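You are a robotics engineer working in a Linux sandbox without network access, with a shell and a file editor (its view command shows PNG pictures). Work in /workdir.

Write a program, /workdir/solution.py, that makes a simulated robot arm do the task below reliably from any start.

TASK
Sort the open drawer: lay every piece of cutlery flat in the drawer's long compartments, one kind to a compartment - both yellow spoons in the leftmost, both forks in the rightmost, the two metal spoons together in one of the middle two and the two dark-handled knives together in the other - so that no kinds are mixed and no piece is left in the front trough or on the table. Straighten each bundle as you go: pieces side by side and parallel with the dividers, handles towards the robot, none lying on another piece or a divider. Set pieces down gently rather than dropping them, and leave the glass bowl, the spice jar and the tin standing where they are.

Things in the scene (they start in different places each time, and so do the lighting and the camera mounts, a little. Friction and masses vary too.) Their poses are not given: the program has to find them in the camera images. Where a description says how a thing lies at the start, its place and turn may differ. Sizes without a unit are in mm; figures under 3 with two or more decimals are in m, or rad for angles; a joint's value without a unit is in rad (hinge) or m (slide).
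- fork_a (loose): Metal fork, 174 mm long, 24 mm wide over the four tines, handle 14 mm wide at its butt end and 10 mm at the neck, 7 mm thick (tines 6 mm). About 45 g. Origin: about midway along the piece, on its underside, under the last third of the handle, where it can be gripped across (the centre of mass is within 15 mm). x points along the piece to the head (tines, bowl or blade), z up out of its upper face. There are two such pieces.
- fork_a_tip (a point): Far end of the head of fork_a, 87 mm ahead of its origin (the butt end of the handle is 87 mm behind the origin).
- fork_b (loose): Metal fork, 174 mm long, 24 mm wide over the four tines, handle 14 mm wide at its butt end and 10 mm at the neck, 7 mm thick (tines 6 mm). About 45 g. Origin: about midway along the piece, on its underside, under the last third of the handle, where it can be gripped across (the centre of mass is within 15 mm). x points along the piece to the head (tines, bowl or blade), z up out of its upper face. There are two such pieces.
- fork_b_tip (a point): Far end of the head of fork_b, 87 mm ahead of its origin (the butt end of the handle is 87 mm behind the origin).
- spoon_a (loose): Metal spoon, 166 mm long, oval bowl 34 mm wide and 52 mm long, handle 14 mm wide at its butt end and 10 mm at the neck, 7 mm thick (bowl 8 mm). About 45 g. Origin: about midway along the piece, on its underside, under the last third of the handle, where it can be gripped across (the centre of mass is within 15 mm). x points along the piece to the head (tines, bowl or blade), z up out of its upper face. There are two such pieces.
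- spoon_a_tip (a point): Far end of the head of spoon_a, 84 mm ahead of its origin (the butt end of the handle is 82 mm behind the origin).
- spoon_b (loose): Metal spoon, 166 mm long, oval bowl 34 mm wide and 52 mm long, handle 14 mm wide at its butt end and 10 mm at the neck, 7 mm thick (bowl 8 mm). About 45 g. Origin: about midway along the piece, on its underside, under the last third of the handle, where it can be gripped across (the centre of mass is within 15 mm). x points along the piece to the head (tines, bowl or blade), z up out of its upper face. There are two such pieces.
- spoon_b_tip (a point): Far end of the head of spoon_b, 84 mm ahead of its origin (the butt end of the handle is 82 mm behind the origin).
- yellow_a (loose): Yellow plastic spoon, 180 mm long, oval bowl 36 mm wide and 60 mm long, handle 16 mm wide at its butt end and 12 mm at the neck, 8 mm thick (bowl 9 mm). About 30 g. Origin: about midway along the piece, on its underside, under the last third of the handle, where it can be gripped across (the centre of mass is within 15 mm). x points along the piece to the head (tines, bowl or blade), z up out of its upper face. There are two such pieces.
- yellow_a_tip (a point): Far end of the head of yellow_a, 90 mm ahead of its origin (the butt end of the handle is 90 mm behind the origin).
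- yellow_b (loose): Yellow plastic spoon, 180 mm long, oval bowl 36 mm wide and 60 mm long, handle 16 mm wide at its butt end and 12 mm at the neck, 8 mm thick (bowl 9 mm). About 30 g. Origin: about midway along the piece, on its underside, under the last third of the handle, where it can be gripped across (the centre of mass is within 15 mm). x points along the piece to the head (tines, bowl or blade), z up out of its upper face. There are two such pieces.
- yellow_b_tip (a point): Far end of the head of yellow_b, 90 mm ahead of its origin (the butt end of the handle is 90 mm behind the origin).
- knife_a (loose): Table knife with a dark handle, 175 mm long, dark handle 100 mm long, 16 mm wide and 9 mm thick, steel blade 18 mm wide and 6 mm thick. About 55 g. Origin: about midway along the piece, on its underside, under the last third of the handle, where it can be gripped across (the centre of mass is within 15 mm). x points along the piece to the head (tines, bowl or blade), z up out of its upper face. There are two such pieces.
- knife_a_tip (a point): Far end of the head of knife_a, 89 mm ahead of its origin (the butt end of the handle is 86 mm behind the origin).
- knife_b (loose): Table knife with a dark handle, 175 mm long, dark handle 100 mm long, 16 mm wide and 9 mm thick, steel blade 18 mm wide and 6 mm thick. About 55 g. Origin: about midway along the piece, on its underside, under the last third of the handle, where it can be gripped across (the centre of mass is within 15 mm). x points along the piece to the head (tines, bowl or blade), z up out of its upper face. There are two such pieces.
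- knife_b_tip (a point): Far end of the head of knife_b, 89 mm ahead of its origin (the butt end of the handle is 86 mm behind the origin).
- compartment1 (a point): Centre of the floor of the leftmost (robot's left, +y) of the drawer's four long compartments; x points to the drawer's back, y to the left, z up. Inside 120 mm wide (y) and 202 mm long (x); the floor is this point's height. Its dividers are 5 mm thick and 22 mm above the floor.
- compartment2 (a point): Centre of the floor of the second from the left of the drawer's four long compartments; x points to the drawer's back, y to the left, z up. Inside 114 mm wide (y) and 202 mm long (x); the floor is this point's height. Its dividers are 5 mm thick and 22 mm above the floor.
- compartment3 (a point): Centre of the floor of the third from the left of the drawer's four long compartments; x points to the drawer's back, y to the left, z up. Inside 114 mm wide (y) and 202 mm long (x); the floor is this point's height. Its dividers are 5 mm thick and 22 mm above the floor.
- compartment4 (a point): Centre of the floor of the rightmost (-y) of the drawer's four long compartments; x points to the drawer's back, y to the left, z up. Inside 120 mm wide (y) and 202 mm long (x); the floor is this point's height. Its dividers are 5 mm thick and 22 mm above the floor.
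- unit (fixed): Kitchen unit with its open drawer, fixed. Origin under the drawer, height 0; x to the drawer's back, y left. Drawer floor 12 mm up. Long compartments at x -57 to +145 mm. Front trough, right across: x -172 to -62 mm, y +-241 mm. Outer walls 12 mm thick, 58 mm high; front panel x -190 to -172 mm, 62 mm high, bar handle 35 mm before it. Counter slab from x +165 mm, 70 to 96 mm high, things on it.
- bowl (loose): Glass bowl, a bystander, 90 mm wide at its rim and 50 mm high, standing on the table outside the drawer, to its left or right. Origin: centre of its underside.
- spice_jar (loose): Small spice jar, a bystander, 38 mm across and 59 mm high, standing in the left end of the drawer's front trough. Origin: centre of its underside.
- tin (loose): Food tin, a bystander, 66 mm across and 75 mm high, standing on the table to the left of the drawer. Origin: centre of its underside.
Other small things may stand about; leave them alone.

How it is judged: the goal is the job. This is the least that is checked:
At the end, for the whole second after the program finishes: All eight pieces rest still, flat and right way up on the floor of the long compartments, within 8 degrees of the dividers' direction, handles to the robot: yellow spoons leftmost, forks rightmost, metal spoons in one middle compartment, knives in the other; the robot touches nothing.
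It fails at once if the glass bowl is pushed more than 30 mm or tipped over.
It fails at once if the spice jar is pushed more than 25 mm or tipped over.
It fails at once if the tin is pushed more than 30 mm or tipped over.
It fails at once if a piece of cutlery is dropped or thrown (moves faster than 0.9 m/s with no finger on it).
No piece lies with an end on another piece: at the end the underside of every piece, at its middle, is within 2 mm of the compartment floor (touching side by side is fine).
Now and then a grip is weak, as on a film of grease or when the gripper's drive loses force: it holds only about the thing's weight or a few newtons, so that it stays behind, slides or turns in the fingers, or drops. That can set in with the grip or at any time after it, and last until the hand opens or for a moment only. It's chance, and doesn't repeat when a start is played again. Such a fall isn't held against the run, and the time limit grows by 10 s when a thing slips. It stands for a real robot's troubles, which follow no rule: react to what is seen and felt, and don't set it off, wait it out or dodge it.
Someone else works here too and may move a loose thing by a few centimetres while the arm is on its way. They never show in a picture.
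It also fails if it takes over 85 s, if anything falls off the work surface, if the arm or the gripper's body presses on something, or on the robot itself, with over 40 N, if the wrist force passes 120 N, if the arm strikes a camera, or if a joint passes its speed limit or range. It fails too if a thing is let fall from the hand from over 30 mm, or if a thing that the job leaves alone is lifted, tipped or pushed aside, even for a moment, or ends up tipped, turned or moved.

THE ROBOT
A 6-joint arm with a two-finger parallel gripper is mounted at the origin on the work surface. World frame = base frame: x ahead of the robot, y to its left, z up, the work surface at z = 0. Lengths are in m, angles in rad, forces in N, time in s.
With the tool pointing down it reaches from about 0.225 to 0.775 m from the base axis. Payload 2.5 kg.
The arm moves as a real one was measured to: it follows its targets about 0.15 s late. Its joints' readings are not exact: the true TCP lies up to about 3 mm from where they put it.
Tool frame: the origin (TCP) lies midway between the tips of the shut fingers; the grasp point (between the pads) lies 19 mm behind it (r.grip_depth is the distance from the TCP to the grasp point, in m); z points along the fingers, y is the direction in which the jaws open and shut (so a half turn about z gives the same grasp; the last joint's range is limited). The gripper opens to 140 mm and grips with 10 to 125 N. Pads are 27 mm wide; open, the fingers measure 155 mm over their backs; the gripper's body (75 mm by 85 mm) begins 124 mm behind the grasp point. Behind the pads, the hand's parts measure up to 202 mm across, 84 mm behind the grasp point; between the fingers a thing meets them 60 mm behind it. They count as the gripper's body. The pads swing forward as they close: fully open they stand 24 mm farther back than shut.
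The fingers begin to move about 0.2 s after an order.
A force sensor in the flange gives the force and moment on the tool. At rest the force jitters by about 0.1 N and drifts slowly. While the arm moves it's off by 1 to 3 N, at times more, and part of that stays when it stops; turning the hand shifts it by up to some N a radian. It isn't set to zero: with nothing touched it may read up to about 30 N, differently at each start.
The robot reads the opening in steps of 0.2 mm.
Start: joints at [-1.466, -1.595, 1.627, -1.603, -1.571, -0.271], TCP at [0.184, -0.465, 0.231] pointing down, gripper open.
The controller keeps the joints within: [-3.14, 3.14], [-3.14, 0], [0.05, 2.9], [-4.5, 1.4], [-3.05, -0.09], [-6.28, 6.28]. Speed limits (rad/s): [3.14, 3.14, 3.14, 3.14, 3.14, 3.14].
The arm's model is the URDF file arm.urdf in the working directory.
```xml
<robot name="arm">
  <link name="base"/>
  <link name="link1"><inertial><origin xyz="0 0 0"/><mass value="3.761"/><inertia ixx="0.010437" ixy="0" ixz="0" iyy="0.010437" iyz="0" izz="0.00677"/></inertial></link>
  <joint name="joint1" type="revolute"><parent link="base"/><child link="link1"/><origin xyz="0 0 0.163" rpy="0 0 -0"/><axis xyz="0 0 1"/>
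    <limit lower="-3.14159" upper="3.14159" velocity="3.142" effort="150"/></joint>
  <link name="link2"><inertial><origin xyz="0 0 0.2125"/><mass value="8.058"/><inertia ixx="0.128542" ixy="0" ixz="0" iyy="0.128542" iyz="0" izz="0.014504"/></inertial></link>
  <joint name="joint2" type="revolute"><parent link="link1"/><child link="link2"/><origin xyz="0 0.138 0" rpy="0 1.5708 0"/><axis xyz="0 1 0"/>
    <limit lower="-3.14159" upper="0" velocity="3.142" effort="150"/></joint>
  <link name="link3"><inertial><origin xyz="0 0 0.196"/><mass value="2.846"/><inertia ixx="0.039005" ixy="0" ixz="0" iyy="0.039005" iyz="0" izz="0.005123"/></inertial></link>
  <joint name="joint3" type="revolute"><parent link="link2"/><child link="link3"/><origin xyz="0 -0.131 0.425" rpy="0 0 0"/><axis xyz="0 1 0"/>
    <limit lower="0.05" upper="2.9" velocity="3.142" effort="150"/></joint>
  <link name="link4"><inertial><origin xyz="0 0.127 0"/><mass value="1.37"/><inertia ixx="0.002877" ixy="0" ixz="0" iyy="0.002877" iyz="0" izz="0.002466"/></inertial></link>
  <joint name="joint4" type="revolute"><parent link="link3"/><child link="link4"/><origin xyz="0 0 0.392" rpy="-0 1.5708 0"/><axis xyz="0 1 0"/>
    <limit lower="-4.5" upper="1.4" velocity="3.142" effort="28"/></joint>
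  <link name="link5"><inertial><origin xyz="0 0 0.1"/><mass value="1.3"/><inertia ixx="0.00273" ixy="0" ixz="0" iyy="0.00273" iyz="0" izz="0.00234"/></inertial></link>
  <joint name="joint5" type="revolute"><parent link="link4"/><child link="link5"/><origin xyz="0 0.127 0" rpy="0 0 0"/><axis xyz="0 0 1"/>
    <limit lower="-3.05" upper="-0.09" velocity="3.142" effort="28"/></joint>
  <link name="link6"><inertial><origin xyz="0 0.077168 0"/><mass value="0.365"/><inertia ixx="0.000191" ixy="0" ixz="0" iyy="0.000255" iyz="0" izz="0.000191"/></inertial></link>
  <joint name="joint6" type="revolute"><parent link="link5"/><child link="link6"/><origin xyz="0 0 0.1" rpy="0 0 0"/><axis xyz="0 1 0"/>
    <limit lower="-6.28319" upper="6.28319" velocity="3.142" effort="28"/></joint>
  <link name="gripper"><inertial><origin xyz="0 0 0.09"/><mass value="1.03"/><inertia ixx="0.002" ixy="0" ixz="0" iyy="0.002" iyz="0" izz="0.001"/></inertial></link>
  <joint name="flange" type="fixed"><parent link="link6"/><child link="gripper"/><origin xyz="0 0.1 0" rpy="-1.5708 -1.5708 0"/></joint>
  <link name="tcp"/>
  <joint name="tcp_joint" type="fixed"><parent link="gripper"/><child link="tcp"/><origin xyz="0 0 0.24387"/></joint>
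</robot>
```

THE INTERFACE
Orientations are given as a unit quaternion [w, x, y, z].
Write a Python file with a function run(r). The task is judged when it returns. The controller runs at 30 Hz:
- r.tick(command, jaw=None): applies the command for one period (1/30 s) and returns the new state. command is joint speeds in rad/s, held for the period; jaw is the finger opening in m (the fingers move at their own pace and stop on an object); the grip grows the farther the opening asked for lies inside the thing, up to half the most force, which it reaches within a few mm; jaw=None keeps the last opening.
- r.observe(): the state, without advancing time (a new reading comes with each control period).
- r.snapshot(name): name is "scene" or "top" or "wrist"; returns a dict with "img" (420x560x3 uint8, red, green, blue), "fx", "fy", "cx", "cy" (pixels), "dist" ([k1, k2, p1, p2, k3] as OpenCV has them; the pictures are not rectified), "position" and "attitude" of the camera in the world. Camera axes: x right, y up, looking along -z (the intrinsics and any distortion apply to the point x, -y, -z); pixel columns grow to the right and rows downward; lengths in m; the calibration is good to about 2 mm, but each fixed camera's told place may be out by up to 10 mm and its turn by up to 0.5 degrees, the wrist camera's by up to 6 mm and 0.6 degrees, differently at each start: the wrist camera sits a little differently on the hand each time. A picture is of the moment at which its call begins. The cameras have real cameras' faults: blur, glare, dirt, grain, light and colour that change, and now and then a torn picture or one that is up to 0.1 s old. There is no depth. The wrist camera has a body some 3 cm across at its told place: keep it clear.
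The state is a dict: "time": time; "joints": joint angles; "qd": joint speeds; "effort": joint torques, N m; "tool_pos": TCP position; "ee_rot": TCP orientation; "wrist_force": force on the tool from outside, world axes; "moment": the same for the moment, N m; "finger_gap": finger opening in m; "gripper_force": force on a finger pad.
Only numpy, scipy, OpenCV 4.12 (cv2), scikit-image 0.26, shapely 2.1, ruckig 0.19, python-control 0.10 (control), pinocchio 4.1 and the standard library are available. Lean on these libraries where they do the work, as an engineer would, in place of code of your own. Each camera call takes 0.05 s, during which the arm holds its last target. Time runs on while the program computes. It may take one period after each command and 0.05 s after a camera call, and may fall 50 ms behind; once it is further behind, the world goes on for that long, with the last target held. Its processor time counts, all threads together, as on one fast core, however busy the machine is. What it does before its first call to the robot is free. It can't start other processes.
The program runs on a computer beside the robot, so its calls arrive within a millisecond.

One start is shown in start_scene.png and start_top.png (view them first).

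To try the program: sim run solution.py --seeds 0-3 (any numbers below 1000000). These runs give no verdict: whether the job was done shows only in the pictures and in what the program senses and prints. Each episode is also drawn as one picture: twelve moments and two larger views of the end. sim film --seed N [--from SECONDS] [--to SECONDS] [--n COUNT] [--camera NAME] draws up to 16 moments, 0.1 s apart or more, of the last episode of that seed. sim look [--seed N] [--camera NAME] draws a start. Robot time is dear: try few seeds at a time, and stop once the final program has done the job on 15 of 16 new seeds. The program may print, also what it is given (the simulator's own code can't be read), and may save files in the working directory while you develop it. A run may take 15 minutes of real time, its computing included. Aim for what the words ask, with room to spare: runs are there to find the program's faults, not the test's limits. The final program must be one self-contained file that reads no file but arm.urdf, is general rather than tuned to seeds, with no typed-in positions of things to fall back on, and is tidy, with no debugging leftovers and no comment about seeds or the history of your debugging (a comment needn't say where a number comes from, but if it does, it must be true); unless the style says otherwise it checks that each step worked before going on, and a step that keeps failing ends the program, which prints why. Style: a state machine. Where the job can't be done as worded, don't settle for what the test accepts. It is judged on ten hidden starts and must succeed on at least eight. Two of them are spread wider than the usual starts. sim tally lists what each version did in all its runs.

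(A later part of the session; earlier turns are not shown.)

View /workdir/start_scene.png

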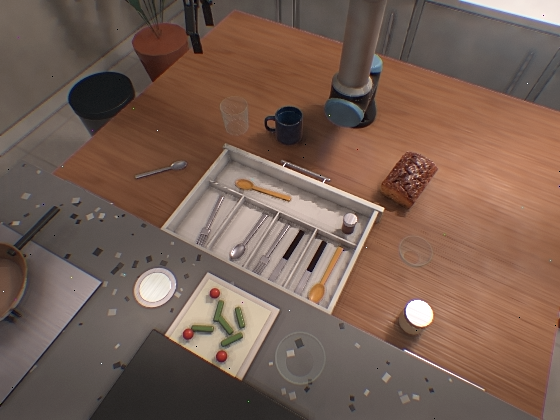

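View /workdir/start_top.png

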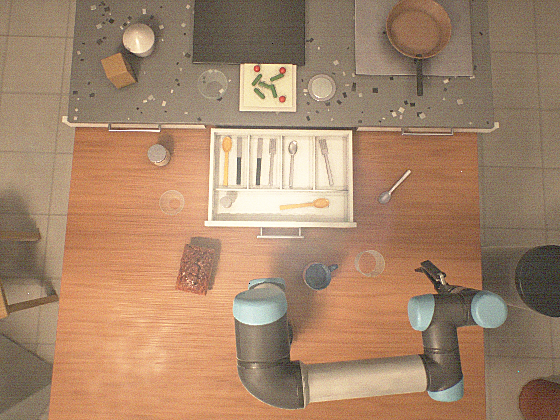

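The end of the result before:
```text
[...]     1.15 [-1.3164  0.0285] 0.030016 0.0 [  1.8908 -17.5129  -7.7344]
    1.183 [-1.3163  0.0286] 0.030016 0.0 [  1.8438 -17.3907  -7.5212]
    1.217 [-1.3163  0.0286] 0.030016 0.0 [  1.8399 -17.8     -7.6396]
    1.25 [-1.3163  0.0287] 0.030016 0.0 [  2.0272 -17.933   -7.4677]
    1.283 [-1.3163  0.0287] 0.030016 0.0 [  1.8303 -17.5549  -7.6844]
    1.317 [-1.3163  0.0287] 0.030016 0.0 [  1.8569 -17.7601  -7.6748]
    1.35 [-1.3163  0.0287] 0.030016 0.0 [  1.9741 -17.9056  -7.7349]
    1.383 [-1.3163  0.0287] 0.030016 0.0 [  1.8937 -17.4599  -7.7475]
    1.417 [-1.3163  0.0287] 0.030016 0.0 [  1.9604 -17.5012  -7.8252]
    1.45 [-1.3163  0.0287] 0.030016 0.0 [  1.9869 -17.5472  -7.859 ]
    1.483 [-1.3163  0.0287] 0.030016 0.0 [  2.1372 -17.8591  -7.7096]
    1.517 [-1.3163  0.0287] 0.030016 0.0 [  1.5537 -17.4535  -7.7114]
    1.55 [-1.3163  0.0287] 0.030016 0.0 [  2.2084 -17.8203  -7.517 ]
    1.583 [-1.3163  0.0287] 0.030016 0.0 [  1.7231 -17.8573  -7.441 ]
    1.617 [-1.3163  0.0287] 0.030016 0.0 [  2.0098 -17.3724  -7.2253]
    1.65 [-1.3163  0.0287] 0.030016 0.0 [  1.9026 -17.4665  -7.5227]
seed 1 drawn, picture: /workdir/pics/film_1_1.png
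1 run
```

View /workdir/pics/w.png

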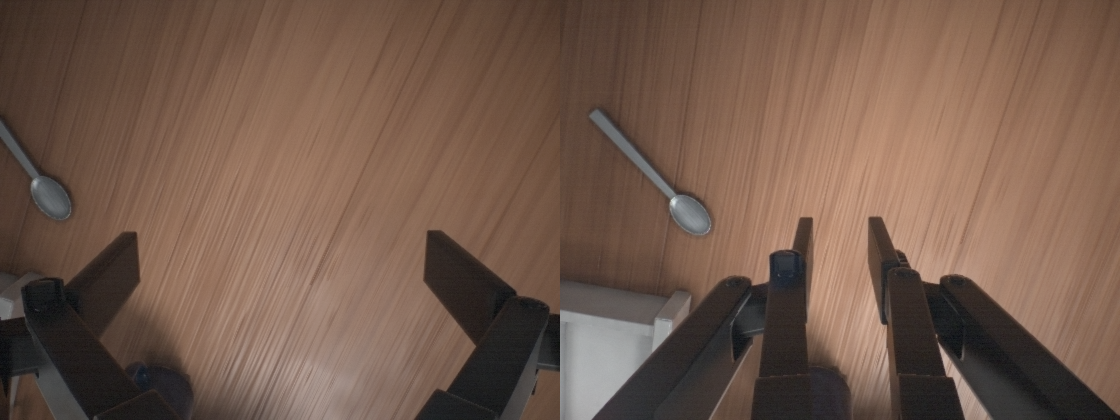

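```bash
cd /workdir; cat > probe1.py <<'E'
import numpy as np, cv2, pickle, pinocchio as pin, time
from scipy.spatial.transform import Rotation as Ro
M=pin.buildModelFromUrdf('arm.urdf'); D=M.createData(); F=M.getFrameId('tcp')
def fk(q):
    pin.framesForwardKinematics(M,D,q); return D.oMf[F].copy()
def ik(p,q):
    c,s=np.cos(p[3]),np.sin(p[3]); T=pin.SE3(np.array([[c,s,0],[s,-c,0],[0,0,-1.]]),np.array(p[:3]))
    for _ in range(3):
        e=pin.log6(fk(q).actInv(T)).vector; q=q+np.linalg.solve(pin.computeFrameJacobian(M,D,q,F),e)
    return q
def run(r):
    s=r.observe(); q=np.array(s['joints']); T=fk(q); p=np.r_[T.translation,np.arctan2(T.rotation[1,0],T.rotation[0,0])]
    out=[]
    def snap(tag,n='wrist',k=2):
        for i in range(k): out.append((tag,n,r.snapshot(n),r.observe()))
    def go(g,T,jaw=None):
        nonlocal q,p
        n=int(T*30); g=np.array(g,float)
        for i in range(1,n+1):
            u=i/n; u=u**3*(10-15*u+6*u*u); qn=ik(p+(g-p)*u,q); r.tick((qn-q)*30,jaw); q=qn
        p=g
        for i in range(10): s=r.tick(np.zeros(6))
        return s
    snap('start','top',3); snap('start','scene',2); snap('start',k=3)
    go([.42,-.40,.25,0],1.1); snap('right')
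    go([.53,0,.29,0],1.1); snap('survey',k=3)
    go([.42,.40,.25,0],1.2); snap('left')
    go([.57,.18,.12,0],1.1,.034); snap('c1')
    go([.57,.06,.12,0],.6); snap('c2')
    go([.57,-.06,.12,0],.6); snap('c3')
    go([.57,-.18,.12,0],.6); snap('c4')
    s=go([.42,-.05,.12,1.57],1.3); snap('trough')
    print(np.array(s['joints'])-q, s['tool_pos'])
    c=out[5][2]; s=out[5][3]; Rt=Ro.from_quat(s['ee_rot'],scalar_first=True)
    print(Rt.inv().apply(c['position']-s['tool_pos']),(Rt.inv()*Ro.from_quat(c['attitude'],scalar_first=True)).as_rotvec(),c['fx'],c['cx'],c['cy'],c['dist'])
    import os
    pickle.dump(out,open('data/p_%.5f.pkl'%out[0][2]['position'][0],'wb')); print('%.5f'%out[0][2]['position'][0])
E
sim run probe1.py --seeds 2,5,8,9,11,12; ls data
```

```text
seed 2: ran (12.82 s)
  peaks (forces smoothed over 0.04 s; joint_speed as a share of its limit): {'wrist_N': 2.5, 'joint_speed': 0.65}
  printed:
    [-1.35109490e-05  7.85385063e-05 -8.65226948e-05 -1.56658539e-05
     -2.10844880e-06  3.94815843e-04] [ 0.42003735 -0.05002484  0.1200169 ]
    [ 0.07647388 -0.0089714  -0.2249028 ] [2.09754011 2.09815402 0.24591638] 424.375 271.625 191.5625 [ 0.16 -0.22  0.    0.    0.  ]
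    0.30062
seed 5: ran (12.82 s)
  peaks (forces smoothed over 0.04 s; joint_speed as a share of its limit): {'wrist_N': 2.5, 'joint_speed': 0.65}
  printed:
    [-1.35109490e-05  7.85385063e-05 -8.65226948e-05 -1.56658539e-05
     -2.10844880e-06  3.94815843e-04] [ 0.42003735 -0.05002484  0.1200169 ]
    [ 0.07647392 -0.00897527 -0.2249018 ] [2.09754011 2.09815402 0.24591638] 424.375 271.625 191.5625 [ 0.16 -0.22  0.    0.    0.  ]
    0.29772
seed 8: ran (12.82 s)
  peaks (forces smoothed over 0.04 s; joint_speed as a share of its limit): {'wrist_N': 2.5, 'joint_speed': 0.65}
  printed:
    [-1.35109490e-05  7.85385063e-05 -8.65226948e-05 -1.56658539e-05
     -2.10844880e-06  3.82815843e-04] [ 0.42003735 -0.05002484  0.1200169 ]
    [ 0.07647171 -0.00897047 -0.22490158] [2.09754011 2.09815402 0.24591638] 424.375 271.625 191.5625 [ 0.16 -0.22  0.    0.    0.  ]
    0.31963
seed 9: ran (12.82 s)
  peaks (forces smoothed over 0.04 s; joint_speed as a share of its limit): {'wrist_N': 2.5, 'joint_speed': 0.65}
  printed:
    [-1.35109490e-05  7.85385063e-05 -8.65226948e-05 -1.56658539e-05
     -2.10844880e-06  3.94815843e-04] [ 0.42003735 -0.05002484  0.1200169 ]
    [ 0.07648143 -0.00897749 -0.22490622] [2.09754011 2.09815402 0.24591638] 424.375 271.625 191.5625 [ 0.16 -0.22  0.    0.    0.  ]
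    0.30066
seed 11: ran (12.82 s)
  peaks (forces smoothed over 0.04 s; joint_speed as a share of its limit): {'wrist_N': 2.5, 'joint_speed': 0.65}
  printed:
    [-1.35109490e-05  7.85385063e-05 -8.65226948e-05 -1.56658539e-05
     -2.10844880e-06  3.94815843e-04] [ 0.42003735 -0.05002484  0.1200169 ]
    [ 0.07647285 -0.00896978 -0.22490252] [2.09754011 2.09815402 0.24591638] 424.375 271.625 191.5625 [ 0.16 -0.22  0.    0.    0.  ]
    0.29254
seed 12: ran (12.82 s)
  peaks (forces smoothed over 0.04 s; joint_speed as a share of its limit): {'wrist_N': 2.5, 'joint_speed': 0.65}
  printed:
    [-1.35109490e-05  7.85385063e-05 -8.65226948e-05 -1.56658539e-05
     -2.10844880e-06  3.94815843e-04] [ 0.42003735 -0.05002484  0.1200169 ]
    [ 0.07647268 -0.00898237 -0.22489905] [2.09754011 2.09815402 0.24591638] 424.375 271.625 191.5625 [ 0.16 -0.22  0.    0.    0.  ]
    0.30524
seed 2 drawn, picture: /workdir/pics/film_7_2.png
seed 5 drawn, picture: /workdir/pics/film_7_5.png
seed 8 drawn, picture: /workdir/pics/film_7_8.png
seed 9 drawn, picture: /workdir/pics/film_7_9.png
seed 11 drawn, picture: /workdir/pics/film_7_11.png
seed 12 drawn, picture: /workdir/pics/film_7_12.png
6 run
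p_0.29254.pkl
p_0.29772.pkl
p_0.30062.pkl
p_0.30066.pkl
p_0.30524.pkl
p_0.31963.pkl
```

```bash
cd /workdir/data; mv p_0.30062.pkl s2.pkl; mv p_0.29772.pkl s5.pkl; mv p_0.31963.pkl s8.pkl; mv p_0.30066.pkl s9.pkl; mv p_0.29254.pkl s11.pkl; mv p_0.30524.pkl s12.pkl; cd ..; python3 -c "
import cv2,numpy as np,pickle
D={s:pickle.load(open(f'data/s{s}.pkl','rb')) for s in (2,5,8,9,11,12)}
g=lambda s,t:[c['img'] for tag,n,c,_ in D[s] if tag==t and n=='wrist'][0][...,::-1]
ims=[g(s,'survey') for s in D]
cv2.imwrite('pics/m.png',np.vstack([np.hstack(ims[:3]),np.hstack(ims[3:])]))
cv2.imwrite('pics/m2.png',np.vstack([np.hstack([g(s,t) for t in ('c2','c4','right')]) for s in (9,11,12)]))
"
```

View /workdir/pics/m.png

View /workdir/pics/m2.png

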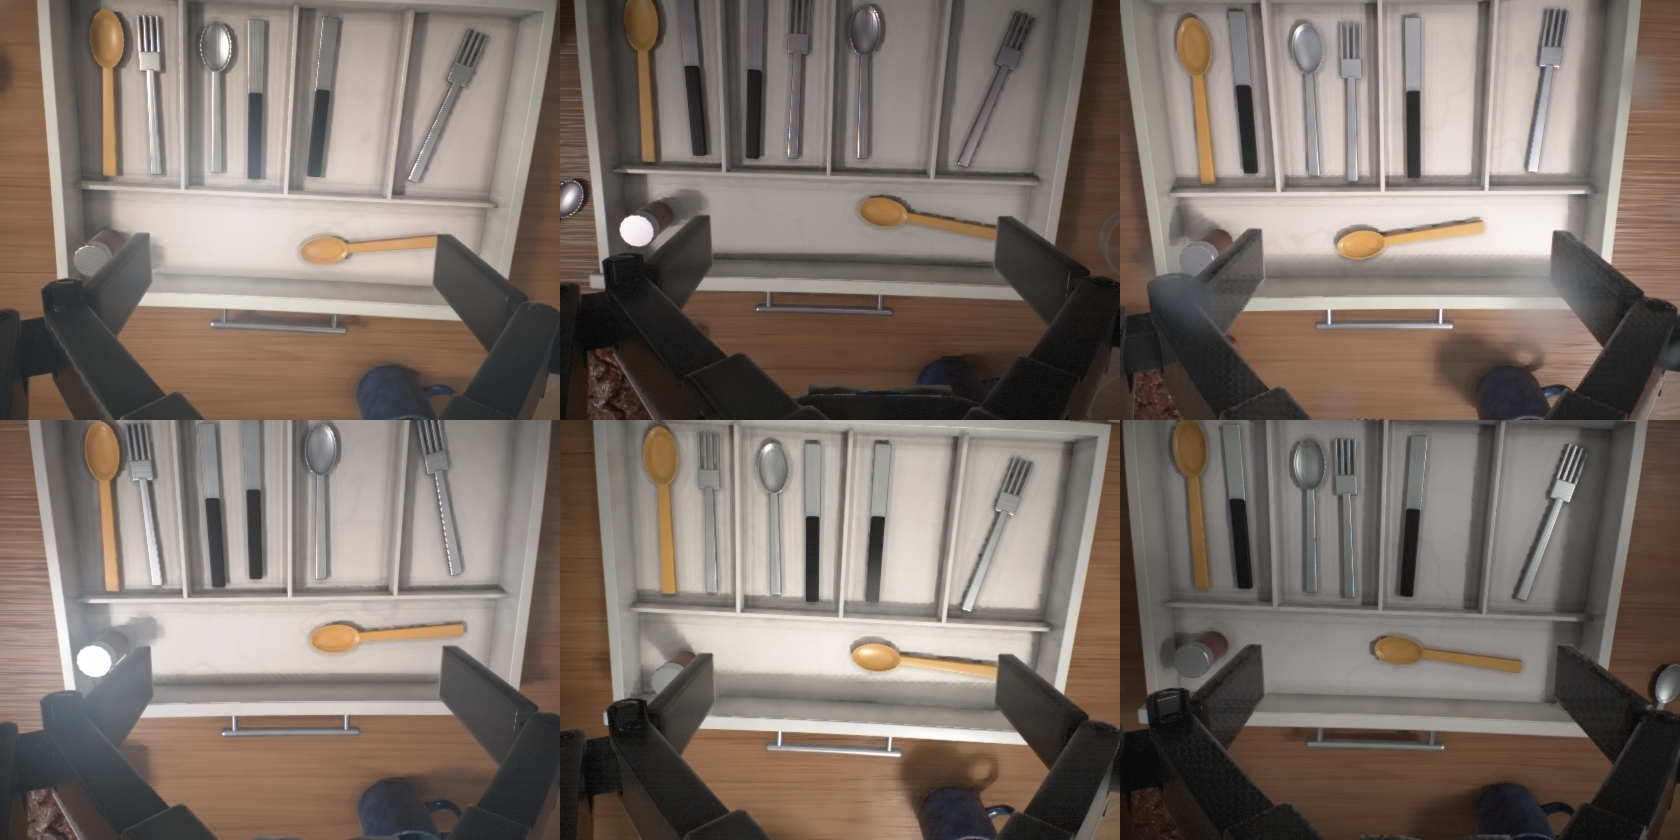

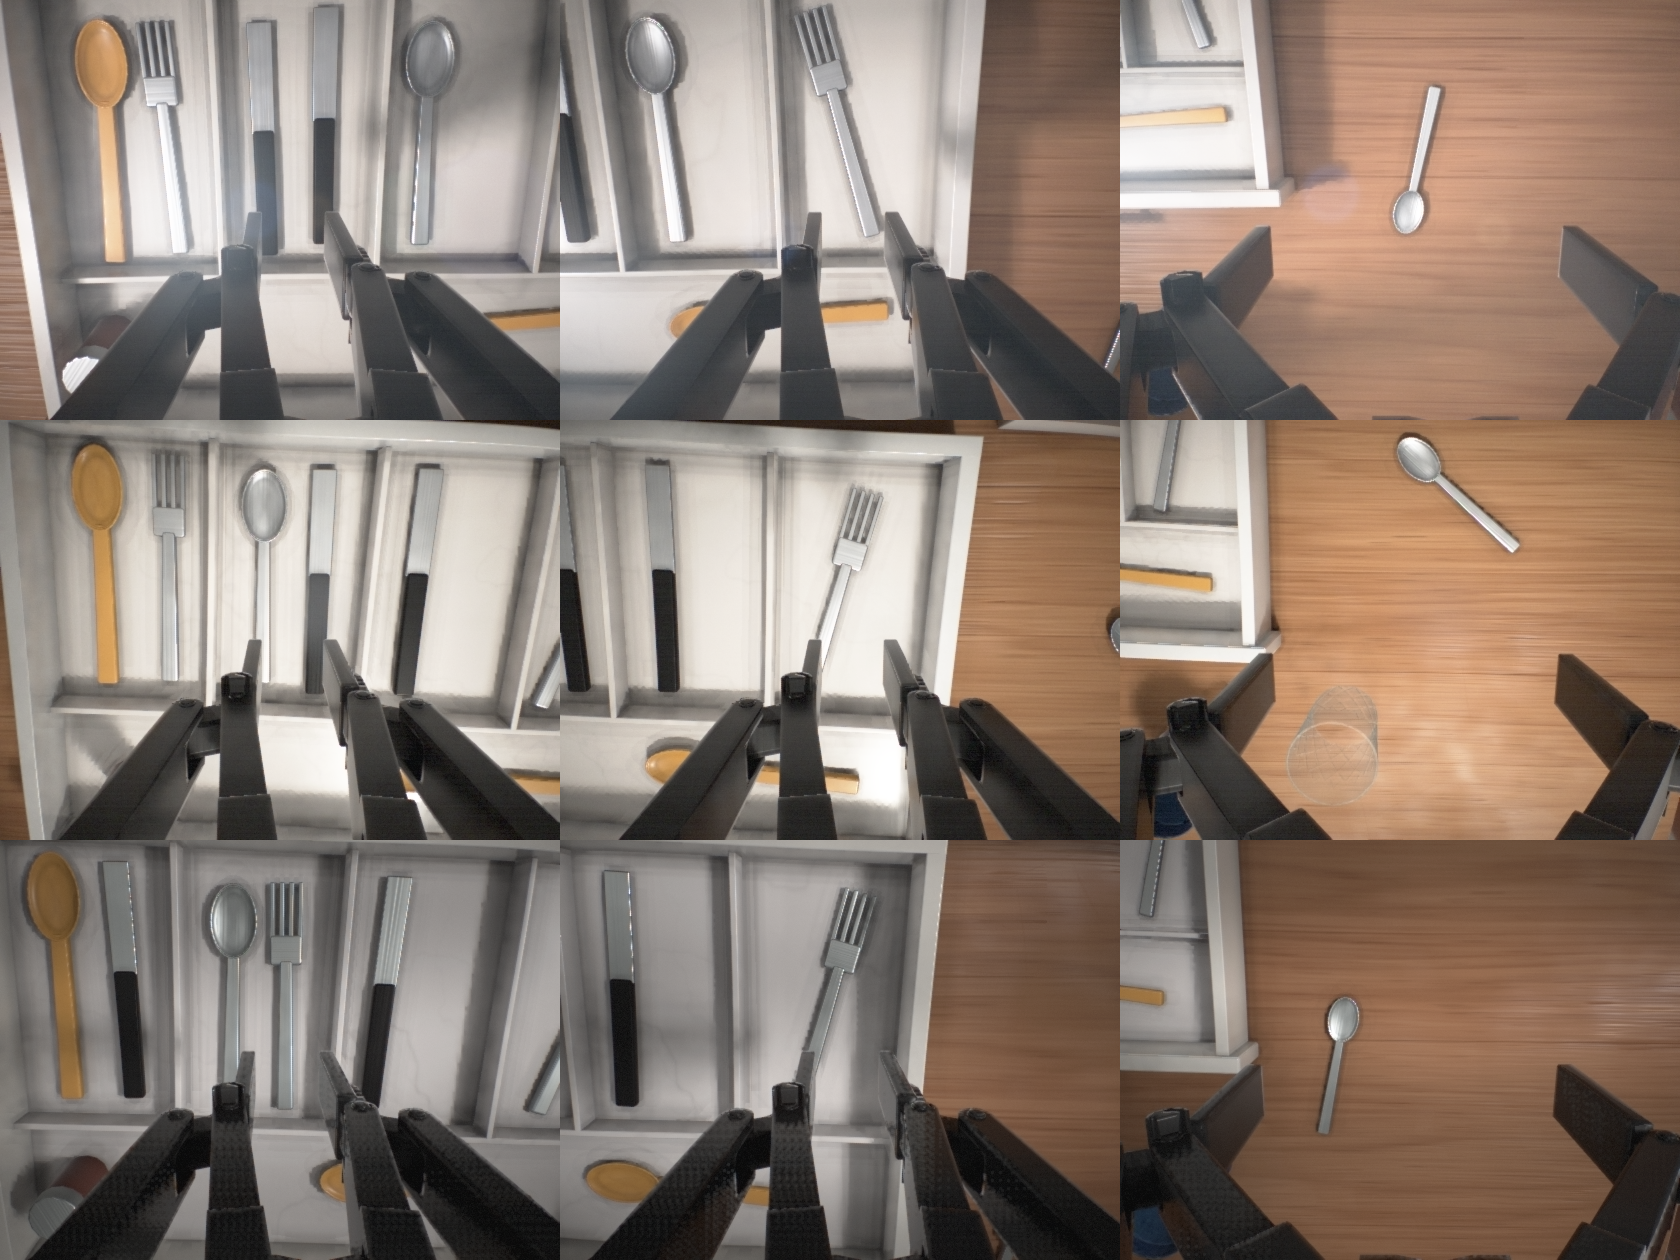

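```bash
cd /workdir; cat > an0.py <<'E'
import cv2,numpy as np,pickle
from scipy.spatial.transform import Rotation as Ro
R=lambda q:Ro.from_quat(q,scalar_first=True).as_matrix()
def proj(c,P):
    p=(P-c['position'])@R(c['attitude']); x=p[...,0]/-p[...,2]; y=p[...,1]/p[...,2]; r2=x*x+y*y; k=c['dist']; f=1+k[0]*r2+k[1]*r2*r2
    return np.stack([c['fx']*x*f+c['cx'],c['fy']*y*f+c['cy']],-1).astype(np.float32)
D={s:pickle.load(open(f'data/s{s}.pkl','rb')) for s in (2,5,8,9,11,12)}
g=lambda s,t:[(c,st) for tag,n,c,st in D[s] if tag==t and n=='wrist'][1]
c,st=g(11,'c1')
X,Y=np.meshgrid(.70-np.arange(1000)*.00025,.27-np.arange(1200)*.00025,indexing='ij')
o=cv2.remap(c['img'],proj(c,np.stack([X,Y,X*0+.019],-1)),None,cv2.INTER_CUBIC)
cv2.imwrite('pics/m.png',o[...,::-1])
rows=[]
for s,t in ((11,'right'),(9,'start'),(11,'c4')):
    c,st=g(s,t); im=cv2.resize(c['img'],None,fx=3,fy=3,interpolation=cv2.INTER_CUBIC); im=((im/255.)**.6*255).astype(np.uint8)
    gap=st['finger_gap']; b=.1*(np.cos(-.049)-np.sqrt(1-(np.sin(-.049)+gap/.2)**2))
    for sg in(1,-1):
      for x in(.0135,-.0135):
        for y in(0,.0075):
          for z in(0,-.065):
            p=proj(c,st['tool_pos']+R(st['ee_rot'])@[x,sg*(gap/2+y),z-b]); cv2.circle(im,tuple(int(v) for v in p*3+1),3,(0,255,0),-1)
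    rows.append(im[570:1100])
cv2.imwrite('pics/m2.png',np.vstack(rows)[...,::-1])
E
python3 an0.py
```

View /workdir/pics/m.png

View /workdir/pics/m2.png

View /workdir/pics/film_7_11.png

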